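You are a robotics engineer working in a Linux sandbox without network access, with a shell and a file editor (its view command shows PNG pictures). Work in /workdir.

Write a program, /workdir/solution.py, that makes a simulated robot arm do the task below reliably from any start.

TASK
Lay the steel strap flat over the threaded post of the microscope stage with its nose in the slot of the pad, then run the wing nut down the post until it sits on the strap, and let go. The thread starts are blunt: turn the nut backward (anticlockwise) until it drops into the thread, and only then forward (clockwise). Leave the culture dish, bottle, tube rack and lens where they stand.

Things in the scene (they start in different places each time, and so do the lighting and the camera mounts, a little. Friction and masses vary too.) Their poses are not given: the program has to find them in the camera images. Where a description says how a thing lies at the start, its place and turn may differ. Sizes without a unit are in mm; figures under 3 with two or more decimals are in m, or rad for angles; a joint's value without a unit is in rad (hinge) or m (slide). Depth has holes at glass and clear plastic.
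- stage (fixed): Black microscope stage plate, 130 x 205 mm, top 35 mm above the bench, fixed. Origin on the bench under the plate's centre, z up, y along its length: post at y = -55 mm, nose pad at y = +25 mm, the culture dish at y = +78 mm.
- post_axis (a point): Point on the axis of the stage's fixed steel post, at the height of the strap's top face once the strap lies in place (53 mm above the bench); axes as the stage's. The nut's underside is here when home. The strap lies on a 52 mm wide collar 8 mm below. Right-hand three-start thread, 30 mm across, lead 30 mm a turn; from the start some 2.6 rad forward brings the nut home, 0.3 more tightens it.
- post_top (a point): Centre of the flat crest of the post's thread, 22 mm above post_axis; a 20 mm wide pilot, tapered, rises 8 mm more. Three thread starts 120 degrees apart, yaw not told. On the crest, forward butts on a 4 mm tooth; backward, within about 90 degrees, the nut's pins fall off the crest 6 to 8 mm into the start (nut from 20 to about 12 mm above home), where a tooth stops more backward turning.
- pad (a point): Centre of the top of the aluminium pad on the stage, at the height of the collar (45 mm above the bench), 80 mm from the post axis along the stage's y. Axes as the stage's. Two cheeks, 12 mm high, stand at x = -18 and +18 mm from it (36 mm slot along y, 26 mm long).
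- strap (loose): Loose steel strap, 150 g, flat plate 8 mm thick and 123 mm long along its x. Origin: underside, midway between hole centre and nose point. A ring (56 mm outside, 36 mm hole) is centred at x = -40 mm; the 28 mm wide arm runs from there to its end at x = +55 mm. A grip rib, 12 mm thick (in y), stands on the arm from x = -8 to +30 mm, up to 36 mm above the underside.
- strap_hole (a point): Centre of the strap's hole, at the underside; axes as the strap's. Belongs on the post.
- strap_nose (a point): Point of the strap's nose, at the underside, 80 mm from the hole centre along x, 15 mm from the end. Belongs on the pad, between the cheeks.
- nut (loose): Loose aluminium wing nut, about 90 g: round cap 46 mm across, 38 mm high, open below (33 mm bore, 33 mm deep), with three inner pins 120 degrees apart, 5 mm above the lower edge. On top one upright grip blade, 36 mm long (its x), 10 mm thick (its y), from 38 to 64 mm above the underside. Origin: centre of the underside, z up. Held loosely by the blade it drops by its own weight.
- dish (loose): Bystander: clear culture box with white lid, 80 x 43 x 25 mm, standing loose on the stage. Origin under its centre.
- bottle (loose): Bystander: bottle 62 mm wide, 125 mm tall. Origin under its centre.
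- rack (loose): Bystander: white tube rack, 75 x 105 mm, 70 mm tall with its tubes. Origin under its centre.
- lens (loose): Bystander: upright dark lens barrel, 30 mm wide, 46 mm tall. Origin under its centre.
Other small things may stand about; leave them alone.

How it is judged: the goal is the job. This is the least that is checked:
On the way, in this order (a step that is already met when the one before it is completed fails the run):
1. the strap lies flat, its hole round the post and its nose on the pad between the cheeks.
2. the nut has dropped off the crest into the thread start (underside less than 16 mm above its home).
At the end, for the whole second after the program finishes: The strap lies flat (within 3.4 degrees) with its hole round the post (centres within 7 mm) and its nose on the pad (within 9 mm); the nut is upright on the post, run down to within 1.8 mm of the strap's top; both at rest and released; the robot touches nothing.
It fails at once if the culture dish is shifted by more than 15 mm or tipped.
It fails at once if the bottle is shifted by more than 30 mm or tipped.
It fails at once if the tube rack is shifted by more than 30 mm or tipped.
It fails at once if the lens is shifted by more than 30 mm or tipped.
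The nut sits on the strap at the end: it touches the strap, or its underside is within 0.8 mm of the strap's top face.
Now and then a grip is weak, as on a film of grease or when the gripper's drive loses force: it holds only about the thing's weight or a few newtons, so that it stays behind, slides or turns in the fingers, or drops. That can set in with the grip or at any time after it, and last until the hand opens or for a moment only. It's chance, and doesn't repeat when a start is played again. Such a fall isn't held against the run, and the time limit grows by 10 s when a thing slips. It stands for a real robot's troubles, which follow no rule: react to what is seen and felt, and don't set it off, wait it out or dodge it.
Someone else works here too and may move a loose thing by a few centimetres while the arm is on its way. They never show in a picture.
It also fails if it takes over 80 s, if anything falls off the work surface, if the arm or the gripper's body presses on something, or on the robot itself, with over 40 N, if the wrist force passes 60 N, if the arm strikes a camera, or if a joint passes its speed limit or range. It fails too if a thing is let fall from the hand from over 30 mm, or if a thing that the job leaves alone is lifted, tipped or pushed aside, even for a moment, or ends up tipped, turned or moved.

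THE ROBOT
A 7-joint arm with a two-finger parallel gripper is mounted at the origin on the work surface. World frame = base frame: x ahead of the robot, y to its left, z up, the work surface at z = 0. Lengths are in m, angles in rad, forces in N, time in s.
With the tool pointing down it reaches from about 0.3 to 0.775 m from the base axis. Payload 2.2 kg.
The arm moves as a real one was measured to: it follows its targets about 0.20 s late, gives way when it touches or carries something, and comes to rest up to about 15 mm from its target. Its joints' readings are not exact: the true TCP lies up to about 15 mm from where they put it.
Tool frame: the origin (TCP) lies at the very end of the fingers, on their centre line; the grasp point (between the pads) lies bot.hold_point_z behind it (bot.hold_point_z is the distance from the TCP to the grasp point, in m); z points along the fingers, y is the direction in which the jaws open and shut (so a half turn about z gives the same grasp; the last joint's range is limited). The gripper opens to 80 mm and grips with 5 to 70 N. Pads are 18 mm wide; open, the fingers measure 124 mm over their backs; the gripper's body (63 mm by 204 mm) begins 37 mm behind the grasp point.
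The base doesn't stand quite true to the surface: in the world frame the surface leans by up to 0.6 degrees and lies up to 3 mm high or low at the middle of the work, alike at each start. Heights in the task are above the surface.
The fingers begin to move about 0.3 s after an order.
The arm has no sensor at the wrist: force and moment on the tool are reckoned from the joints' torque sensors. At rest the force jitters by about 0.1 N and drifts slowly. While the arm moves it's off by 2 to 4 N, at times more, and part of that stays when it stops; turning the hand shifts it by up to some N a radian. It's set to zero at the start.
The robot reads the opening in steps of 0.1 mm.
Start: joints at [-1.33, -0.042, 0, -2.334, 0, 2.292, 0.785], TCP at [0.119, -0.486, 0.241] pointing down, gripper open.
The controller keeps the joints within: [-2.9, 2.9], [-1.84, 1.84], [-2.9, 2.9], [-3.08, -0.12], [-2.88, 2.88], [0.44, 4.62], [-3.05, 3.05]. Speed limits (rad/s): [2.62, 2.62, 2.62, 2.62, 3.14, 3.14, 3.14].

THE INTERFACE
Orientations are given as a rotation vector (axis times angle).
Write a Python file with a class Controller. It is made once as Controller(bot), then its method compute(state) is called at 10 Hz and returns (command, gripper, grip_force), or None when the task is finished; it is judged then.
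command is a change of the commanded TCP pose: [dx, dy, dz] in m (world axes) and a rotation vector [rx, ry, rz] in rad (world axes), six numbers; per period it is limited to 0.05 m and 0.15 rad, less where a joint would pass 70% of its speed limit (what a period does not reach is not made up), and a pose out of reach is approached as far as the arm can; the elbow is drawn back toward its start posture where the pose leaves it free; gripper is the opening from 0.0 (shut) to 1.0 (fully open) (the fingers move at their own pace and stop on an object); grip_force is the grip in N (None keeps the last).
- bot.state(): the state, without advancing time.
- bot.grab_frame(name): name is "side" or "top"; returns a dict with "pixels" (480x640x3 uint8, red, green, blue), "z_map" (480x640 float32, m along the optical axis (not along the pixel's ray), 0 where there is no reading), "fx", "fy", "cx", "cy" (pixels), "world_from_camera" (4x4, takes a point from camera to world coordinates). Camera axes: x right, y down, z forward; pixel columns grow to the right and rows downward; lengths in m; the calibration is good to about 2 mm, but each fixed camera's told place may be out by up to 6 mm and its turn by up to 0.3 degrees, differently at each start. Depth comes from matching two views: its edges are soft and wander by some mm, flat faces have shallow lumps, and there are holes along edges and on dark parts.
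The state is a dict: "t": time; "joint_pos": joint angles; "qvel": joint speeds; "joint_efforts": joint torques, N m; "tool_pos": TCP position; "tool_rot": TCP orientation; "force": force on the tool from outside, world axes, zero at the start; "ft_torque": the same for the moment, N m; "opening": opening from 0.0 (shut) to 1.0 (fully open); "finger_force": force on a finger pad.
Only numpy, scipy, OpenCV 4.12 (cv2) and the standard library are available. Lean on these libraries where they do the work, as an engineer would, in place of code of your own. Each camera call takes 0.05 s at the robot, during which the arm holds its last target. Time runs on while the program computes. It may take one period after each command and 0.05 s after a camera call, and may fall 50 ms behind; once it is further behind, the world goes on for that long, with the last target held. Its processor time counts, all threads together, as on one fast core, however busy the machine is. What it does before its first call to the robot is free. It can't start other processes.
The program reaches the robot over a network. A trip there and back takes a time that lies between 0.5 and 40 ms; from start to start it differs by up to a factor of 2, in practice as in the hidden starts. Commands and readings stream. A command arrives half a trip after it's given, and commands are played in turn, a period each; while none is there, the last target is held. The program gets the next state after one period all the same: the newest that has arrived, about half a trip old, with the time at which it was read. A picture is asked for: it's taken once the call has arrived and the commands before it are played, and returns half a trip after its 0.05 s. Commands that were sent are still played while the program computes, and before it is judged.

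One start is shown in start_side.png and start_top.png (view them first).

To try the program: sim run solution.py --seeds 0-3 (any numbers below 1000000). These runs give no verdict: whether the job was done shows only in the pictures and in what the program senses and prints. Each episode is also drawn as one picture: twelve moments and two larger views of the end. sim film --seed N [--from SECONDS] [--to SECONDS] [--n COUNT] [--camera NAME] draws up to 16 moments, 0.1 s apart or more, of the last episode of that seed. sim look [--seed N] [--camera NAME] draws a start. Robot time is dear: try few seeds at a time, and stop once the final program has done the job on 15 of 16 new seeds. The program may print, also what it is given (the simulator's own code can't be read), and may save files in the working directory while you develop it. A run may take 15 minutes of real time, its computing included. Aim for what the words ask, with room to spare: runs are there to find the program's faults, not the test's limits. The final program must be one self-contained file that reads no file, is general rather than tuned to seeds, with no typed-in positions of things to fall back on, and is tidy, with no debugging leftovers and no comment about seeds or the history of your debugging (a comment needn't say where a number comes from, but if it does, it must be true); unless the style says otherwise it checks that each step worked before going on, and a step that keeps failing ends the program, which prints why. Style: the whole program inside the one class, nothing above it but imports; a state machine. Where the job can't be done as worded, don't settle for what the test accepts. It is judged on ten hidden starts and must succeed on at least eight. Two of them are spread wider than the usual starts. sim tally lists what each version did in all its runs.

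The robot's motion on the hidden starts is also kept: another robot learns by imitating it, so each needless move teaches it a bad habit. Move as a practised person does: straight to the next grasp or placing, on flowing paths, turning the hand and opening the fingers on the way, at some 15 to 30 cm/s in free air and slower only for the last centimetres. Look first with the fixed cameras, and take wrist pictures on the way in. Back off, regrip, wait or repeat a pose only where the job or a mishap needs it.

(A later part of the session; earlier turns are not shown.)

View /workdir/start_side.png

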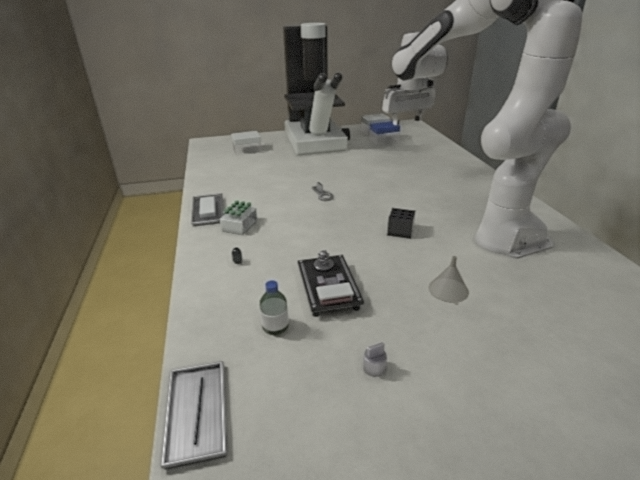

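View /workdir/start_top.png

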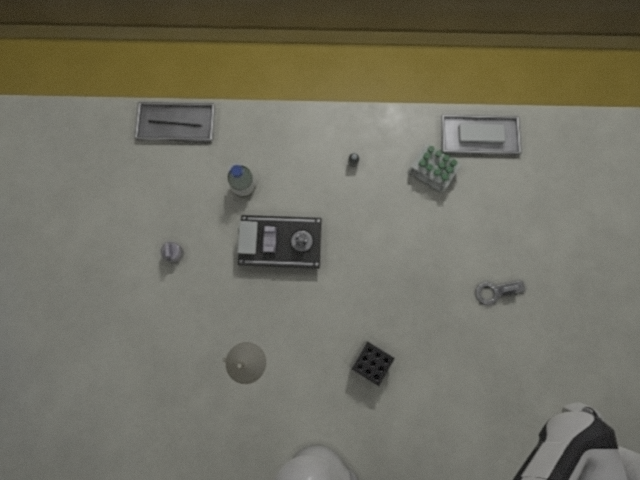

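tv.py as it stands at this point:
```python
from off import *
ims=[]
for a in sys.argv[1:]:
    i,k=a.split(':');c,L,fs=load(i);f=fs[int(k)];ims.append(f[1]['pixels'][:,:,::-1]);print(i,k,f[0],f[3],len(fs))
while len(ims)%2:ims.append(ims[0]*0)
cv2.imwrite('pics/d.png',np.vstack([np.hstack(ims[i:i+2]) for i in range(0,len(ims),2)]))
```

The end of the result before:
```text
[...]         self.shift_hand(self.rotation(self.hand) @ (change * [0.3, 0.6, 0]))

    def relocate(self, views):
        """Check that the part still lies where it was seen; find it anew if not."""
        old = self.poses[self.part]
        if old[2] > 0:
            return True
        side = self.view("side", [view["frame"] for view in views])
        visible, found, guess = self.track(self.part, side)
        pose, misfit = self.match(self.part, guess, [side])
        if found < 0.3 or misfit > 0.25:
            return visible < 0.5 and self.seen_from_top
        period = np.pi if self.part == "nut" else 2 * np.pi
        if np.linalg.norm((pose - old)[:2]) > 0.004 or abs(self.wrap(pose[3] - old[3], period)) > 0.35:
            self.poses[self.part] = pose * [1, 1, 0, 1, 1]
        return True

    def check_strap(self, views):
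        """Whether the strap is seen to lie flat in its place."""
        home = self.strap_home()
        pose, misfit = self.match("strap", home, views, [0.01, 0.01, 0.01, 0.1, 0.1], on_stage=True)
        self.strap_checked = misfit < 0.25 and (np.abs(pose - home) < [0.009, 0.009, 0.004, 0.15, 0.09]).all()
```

```bash
cd /workdir && md5sum solution.py && sim run solution.py --seeds 100-103 | sed 's/(forces smoothed.*limit)//'; sim run solution.py --seeds 104-107 | sed 's/(forces smoothed.*limit)//'; sim tally | tail -2
```

```text
755f95c89c3f3155538bd96e961e9b18  solution.py
seed 100: ran (28.72 s, 1.25 s of it while the program computed)
  peaks : {'wrist_N': 8.14, 'joint_speed': 0.41}
  printed:
    Done: the nut has stopped on the strap and is seen -1.6 mm from home.
seed 101: ran (30.99 s, 1.07 s of it while the program computed)
  peaks : {'wrist_N': 11.21, 'joint_speed': 0.52}
  printed:
    Done: the nut has stopped on the strap and is seen -0.8 mm from home.
seed 102: ran (32.62 s, 1.11 s of it while the program computed)
  peaks : {'wrist_N': 10.31, 'joint_speed': 0.56}; upsets: ['strap was moved 26 mm at 4.2 s']
  printed:
    Done: the nut has stopped on the strap and is seen +0.4 mm from home.
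seed 103: ran (28.9 s, 1.09 s of it while the program computed)
  peaks : {'wrist_N': 7.26, 'joint_speed': 0.54}; upsets: ['strap was moved 18 mm at 2.5 s']
  printed:
    Done: the nut has stopped on the strap and is seen -3.1 mm from home.
seed 100 drawn, picture: /workdir/pics/film_93_100.png
seed 101 drawn, picture: /workdir/pics/film_93_101.png
seed 102 drawn, picture: /workdir/pics/film_93_102.png
seed 103 drawn, picture: /workdir/pics/film_93_103.png
4 run
seed 104: ran (33.47 s, 1.15 s of it while the program computed)
  peaks : {'wrist_N': 8.76, 'joint_speed': 0.39}
  printed:
    Done: the nut has stopped on the strap and is seen +0.0 mm from home.
seed 105: ran (41.11 s, 1.23 s of it while the program computed)
  peaks : {'wrist_N': 8.81, 'joint_speed': 0.49}; upsets: ['strap was moved 29 mm at 2.7 s']
  printed:
    16.6 s: the strap does not go over the post; trying again.
    Done: the nut has stopped on the strap and is seen +1.7 mm from home.
seed 106: ran (28.8 s, 1.14 s of it while the program computed)
  peaks : {'wrist_N': 8.0, 'joint_speed': 0.4}
  printed:
    Done: the nut has stopped on the strap and is seen +0.6 mm from home.
seed 107: ran (30.06 s, 1.21 s of it while the program computed)
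  peaks : {'wrist_N': 11.13, 'joint_speed': 0.52}
  printed:
    Done: the nut has stopped on the strap and is seen -0.6 mm from home.
seed 104 drawn, picture: /workdir/pics/film_97_104.png
seed 105 drawn, picture: /workdir/pics/film_97_105.png
seed 106 drawn, picture: /workdir/pics/film_97_106.png
seed 107 drawn, picture: /workdir/pics/film_97_107.png
4 run
version 20, dev.py: 4 runs, on seeds 29,44,50,76; peak wrist force 14 N, highest fall 0 mm, largest shift of a thing to be left alone 0 mm
version 21, solution.py as it stands: 8 runs, on seeds 100-107; peak wrist force 11 N, highest fall 1 mm, largest shift of a thing to be left alone 0 mm
```

View /workdir/pics/film_97_105.png

View /workdir/pics/film_93_103.png

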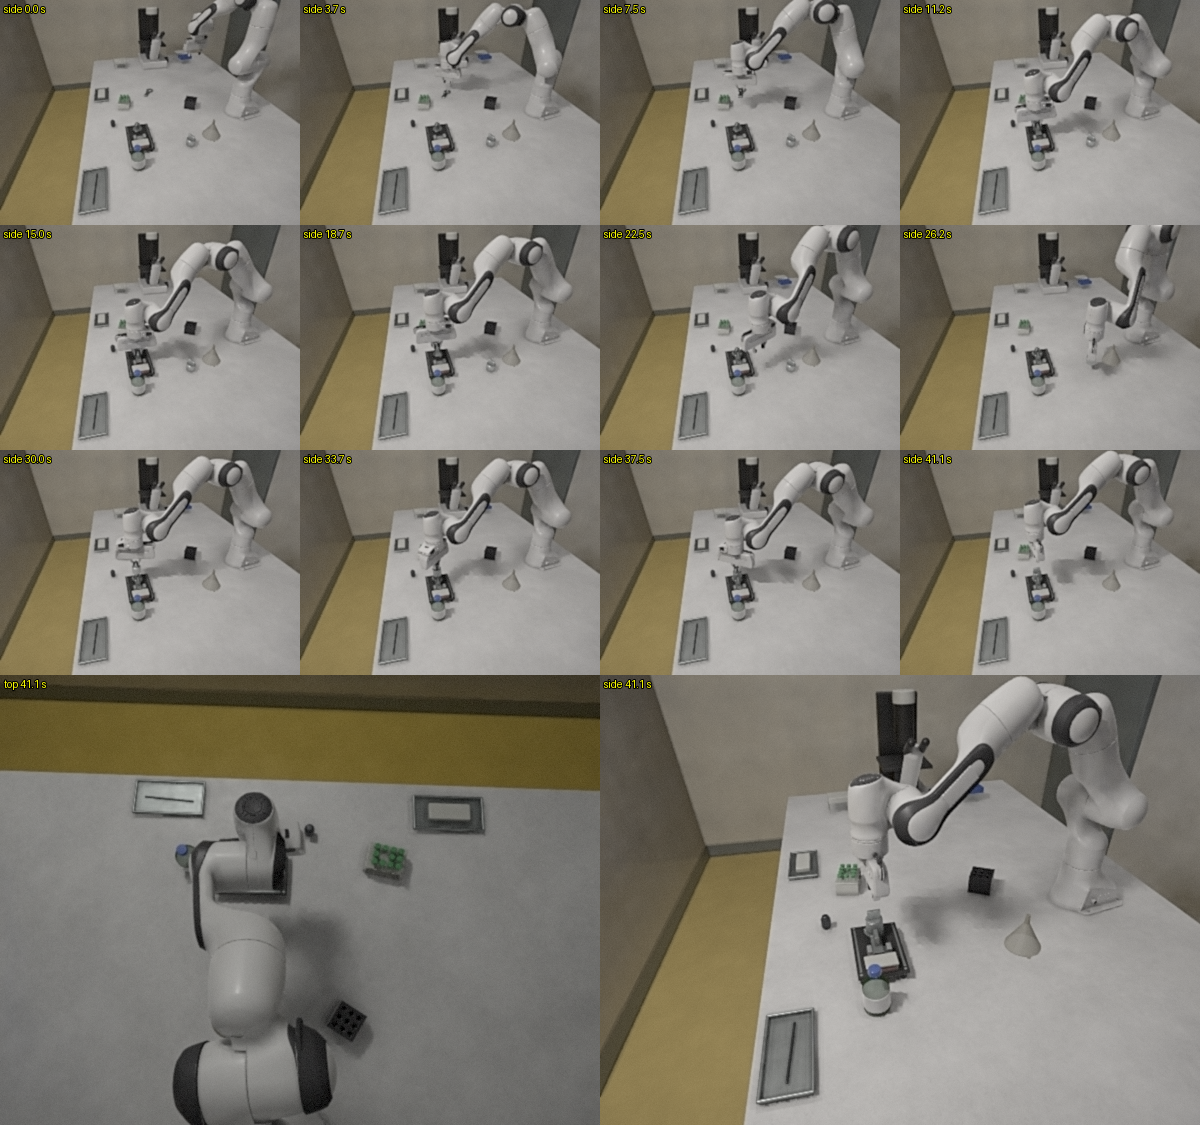

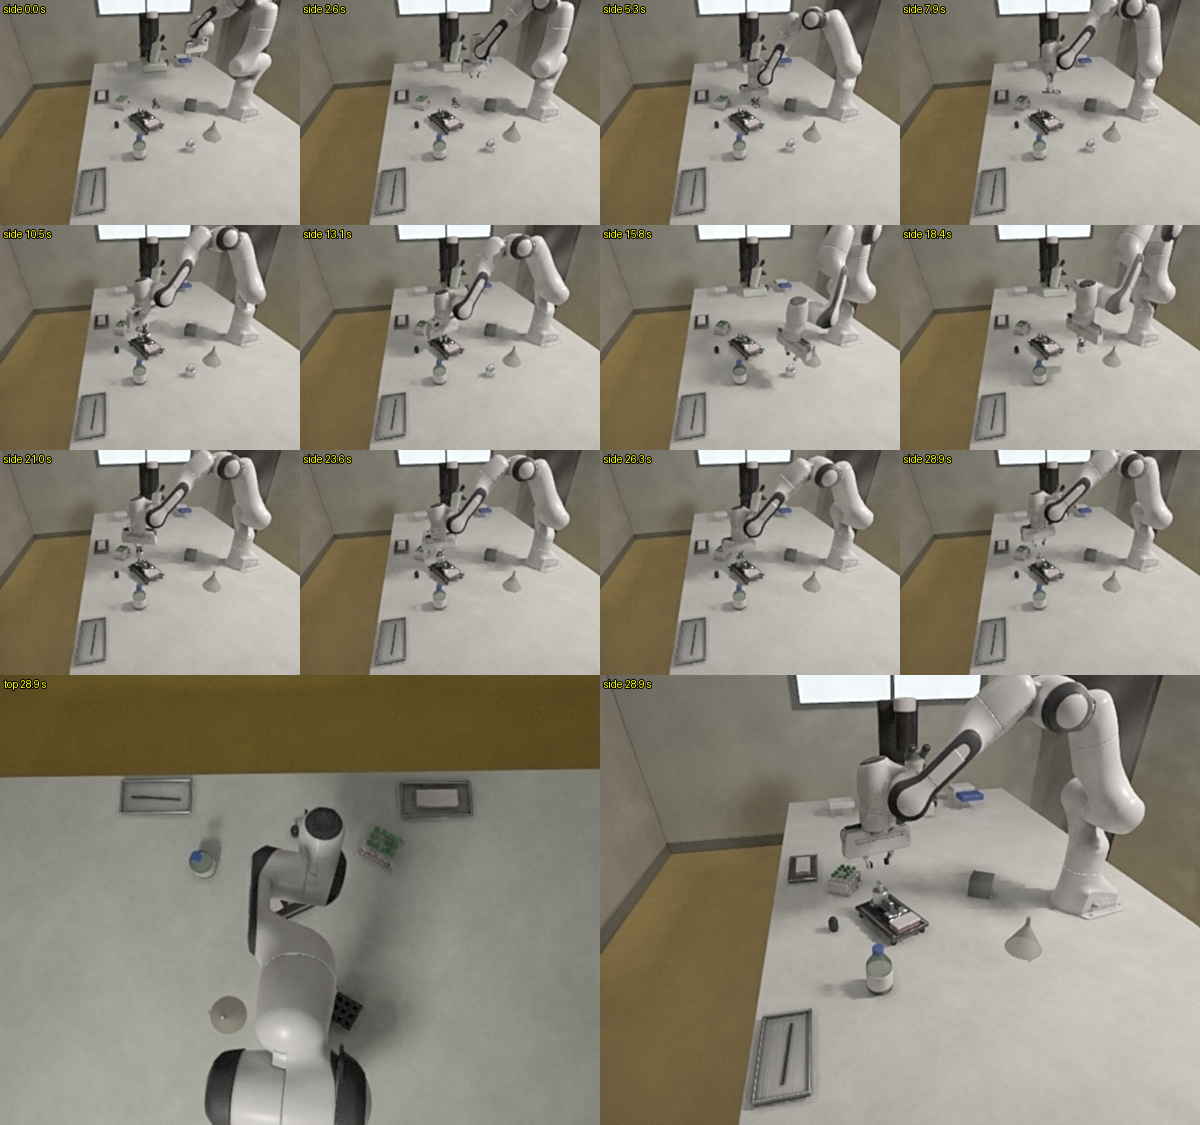

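```bash
cd /workdir && sim run solution.py --seeds 108-111 | sed 's/(forces smoothed.*limit)//'; sim run solution.py --seeds 112-115 | sed 's/(forces smoothed.*limit)//'; sim tally | tail -1
```

```text
seed 108: ran (30.62 s, 1.29 s of it while the program computed)
  peaks : {'wrist_N': 10.25, 'joint_speed': 0.46}; upsets: ['strap was moved 27 mm at 2.2 s']
  printed:
    Done: the nut has stopped on the strap and is seen -2.1 mm from home.
seed 109: ran (32.61 s, 1.12 s of it while the program computed)
  peaks : {'wrist_N': 6.78, 'joint_speed': 0.4}
  printed:
    16.6 s: the nut slipped from the fingers; trying again.
    Done: the nut has stopped on the strap and is seen -0.2 mm from home.
seed 110: ran (33.57 s, 1.35 s of it while the program computed)
  peaks : {'wrist_N': 5.98, 'joint_speed': 0.39}
  printed:
    Done: the nut has stopped on the strap and is seen -0.1 mm from home.
seed 111: ran (29.29 s, 1.18 s of it while the program computed)
  peaks : {'wrist_N': 10.91, 'joint_speed': 0.49}
  printed:
    Done: the nut has stopped on the strap and is seen -1.1 mm from home.
seed 108 drawn, picture: /workdir/pics/film_101_108.png
seed 109 drawn, picture: /workdir/pics/film_101_109.png
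seed 110 drawn, picture: /workdir/pics/film_101_110.png
seed 111 drawn, picture: /workdir/pics/film_101_111.png
4 run
seed 112: ran (41.16 s, 1.12 s of it while the program computed)
  peaks : {'wrist_N': 7.68, 'joint_speed': 0.51}
  printed:
    18.9 s: the nut slipped from the fingers; trying again.
    22.7 s: the nut slipped from the fingers; trying again.
    Done: the nut has stopped on the strap and is seen -1.3 mm from home.
seed 113: ran (31.92 s, 1.12 s of it while the program computed)
  peaks : {'wrist_N': 12.95, 'joint_speed': 0.54}
  printed:
    Done: the nut has stopped on the strap and is seen +0.2 mm from home.
seed 114: ran (28.49 s, 1.13 s of it while the program computed)
  peaks : {'wrist_N': 12.76, 'joint_speed': 0.57}
  printed:
    Done: the nut has stopped on the strap and is seen -3.0 mm from home.
seed 115: ran (31.76 s, 1.1 s of it while the program computed)
  peaks : {'wrist_N': 12.04, 'joint_speed': 0.52}
  printed:
    7.7 s: the strap slipped from the fingers; trying again.
    Done: the nut has stopped on the strap and is seen -1.6 mm from home.
seed 112 drawn, picture: /workdir/pics/film_105_112.png
seed 113 drawn, picture: /workdir/pics/film_105_113.png
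seed 114 drawn, picture: /workdir/pics/film_105_114.png
seed 115 drawn, picture: /workdir/pics/film_105_115.png
4 run
version 21, solution.py as it stands: 16 runs, on seeds 100-115; peak wrist force 13 N, highest fall 1 mm, largest shift of a thing to be left alone 0 mm
```

```bash
cd /workdir && python3 - <<'E'
import cv2,glob,numpy as np
ims=[]
for s in range(100,116):
    im=cv2.imread(glob.glob(f'pics/film_*_{s}.png')[-1])[850:1010,830:990]
    im=cv2.resize(im,None,fx=2.4,fy=2.4,interpolation=cv2.INTER_CUBIC);cv2.putText(im,str(s),(5,20),0,.7,(0,0,255),2);ims.append(im)
cv2.imwrite('pics/d.png',np.vstack([np.hstack(ims[i:i+4]) for i in range(0,16,4)]))
E
md5sum solution.py; sim tally | cut -c1-170
```

View /workdir/pics/d.png

```text
755f95c89c3f3155538bd96e961e9b18  solution.py
versions 1-9: 27 runs
version 10, dev.py: 2 runs, on seeds 20-21; peak wrist force 49 N, highest fall 94 mm, largest shift of a thing to be left alone 0 mm
version 11, dev.py: 2 runs, on seeds 22-23; peak wrist force 6 N, highest fall 90 mm, largest shift of a thing to be left alone 0 mm
version 12, dev.py: 2 runs, on seeds 24-25; peak wrist force 14 N, highest fall 34 mm, largest shift of a thing to be left alone 0 mm
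version 13, dev.py: 1 runs, on seeds 26; peak wrist force 10 N, highest fall 0 mm, largest shift of a thing to be left alone 0 mm
version 14, dev.py: 1 runs, on seeds 27; peak wrist force 12 N, highest fall 46 mm, largest shift of a thing to be left alone 0 mm
version 15, dev.py: 2 runs, on seeds 20-21; peak wrist force 10 N, highest fall 0 mm, largest shift of a thing to be left alone 0 mm
version 16, dev.py: 1 runs, on seeds 28; peak wrist force 8 N, highest fall 0 mm, largest shift of a thing to be left alone 0 mm
version 17, dev.py: 1 runs, on seeds 27; peak wrist force 8 N, highest fall 59 mm, largest shift of a thing to be left alone 0 mm
version 18, dev.py: 6 runs, on seeds 28-33; peak wrist force 18 N, highest fall 0 mm, largest shift of a thing to be left alone 7 mm
version 19, svy.py: 40 runs, on seeds 40-79; peak wrist force 0 N, highest fall 0 mm, largest shift of a thing to be left alone 0 mm
version 20, dev.py: 4 runs, on seeds 29,44,50,76; peak wrist force 14 N, highest fall 0 mm, largest shift of a thing to be left alone 0 mm
version 21, solution.py as it stands: 16 runs, on seeds 100-115; peak wrist force 13 N, highest fall 1 mm, largest shift of a thing to be left alone 0 mm
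```

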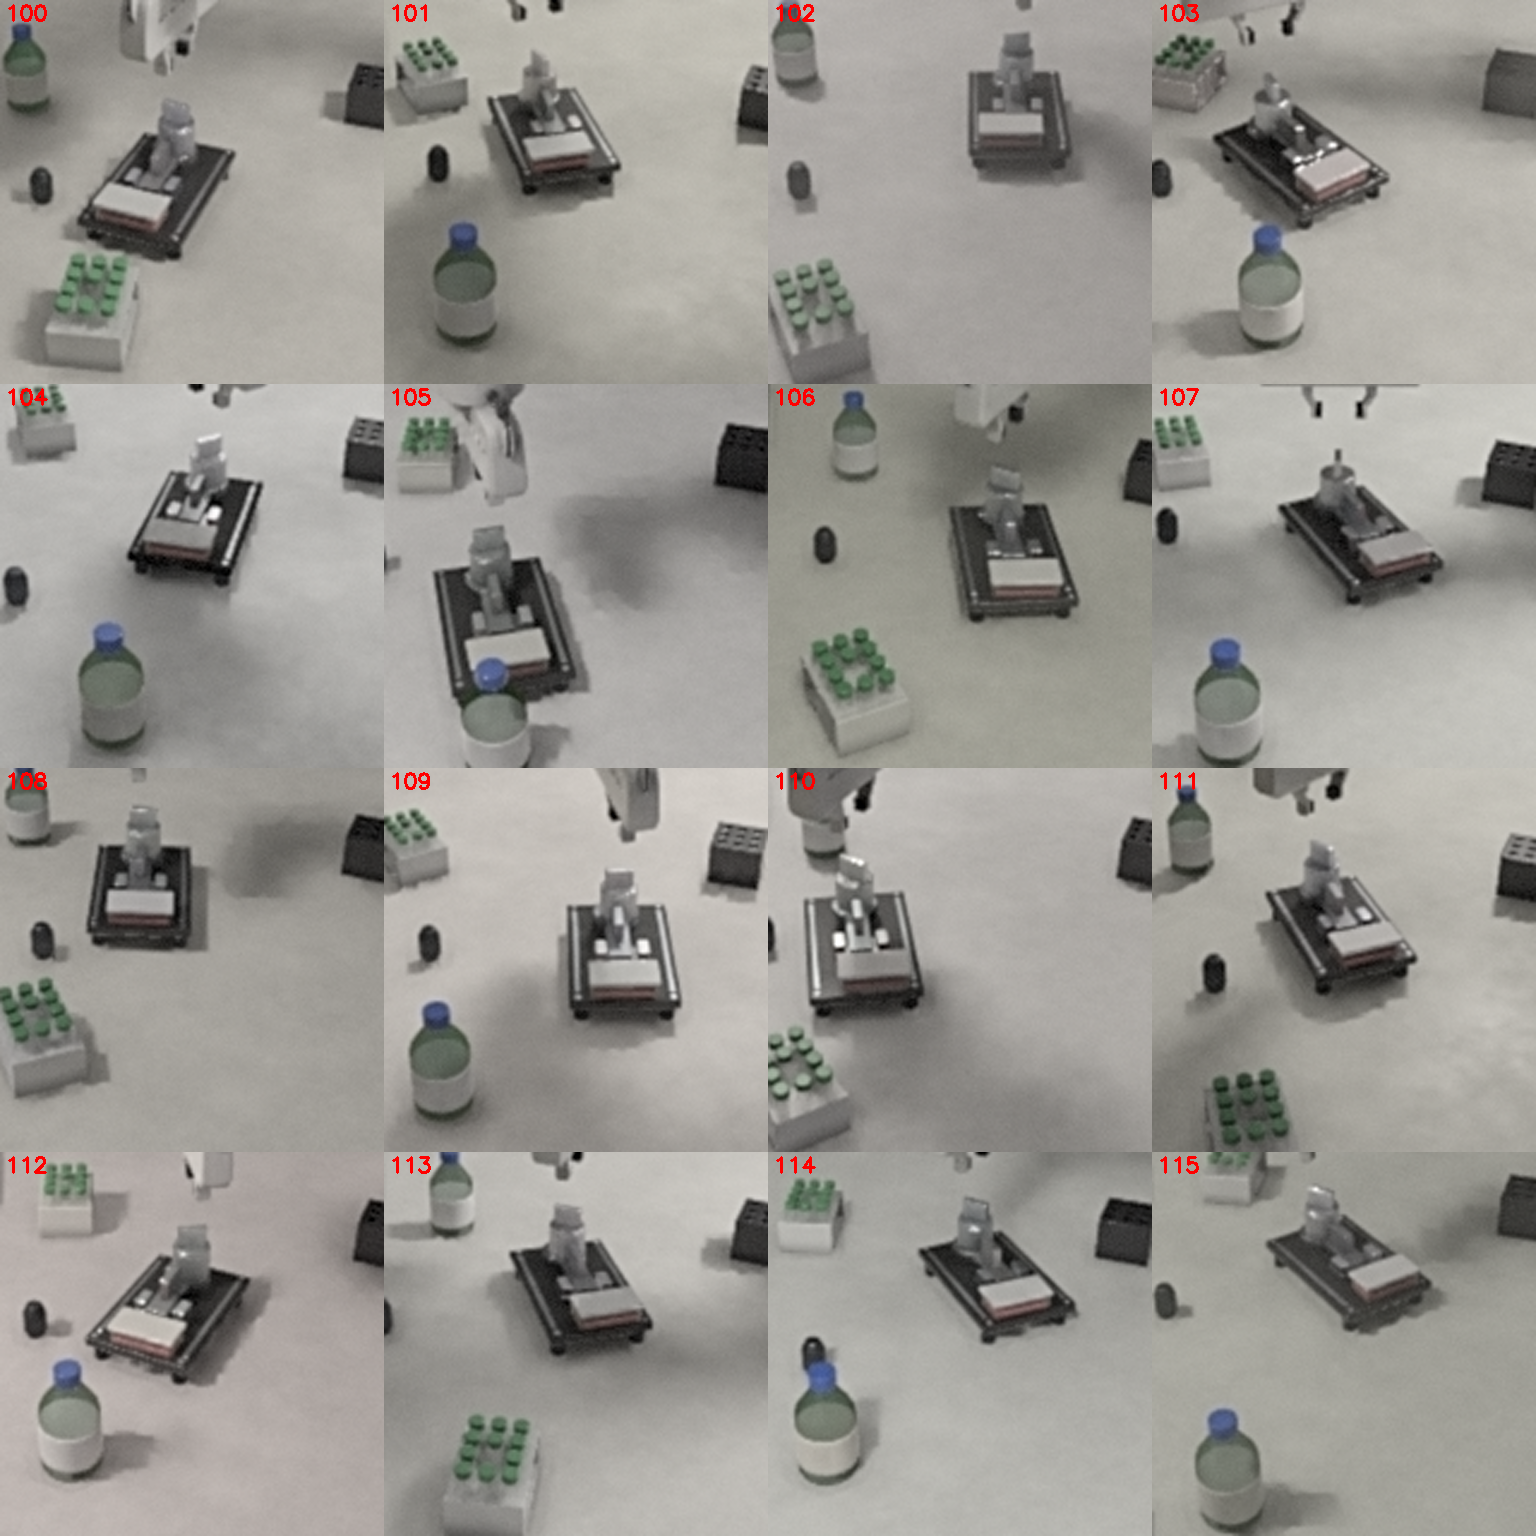

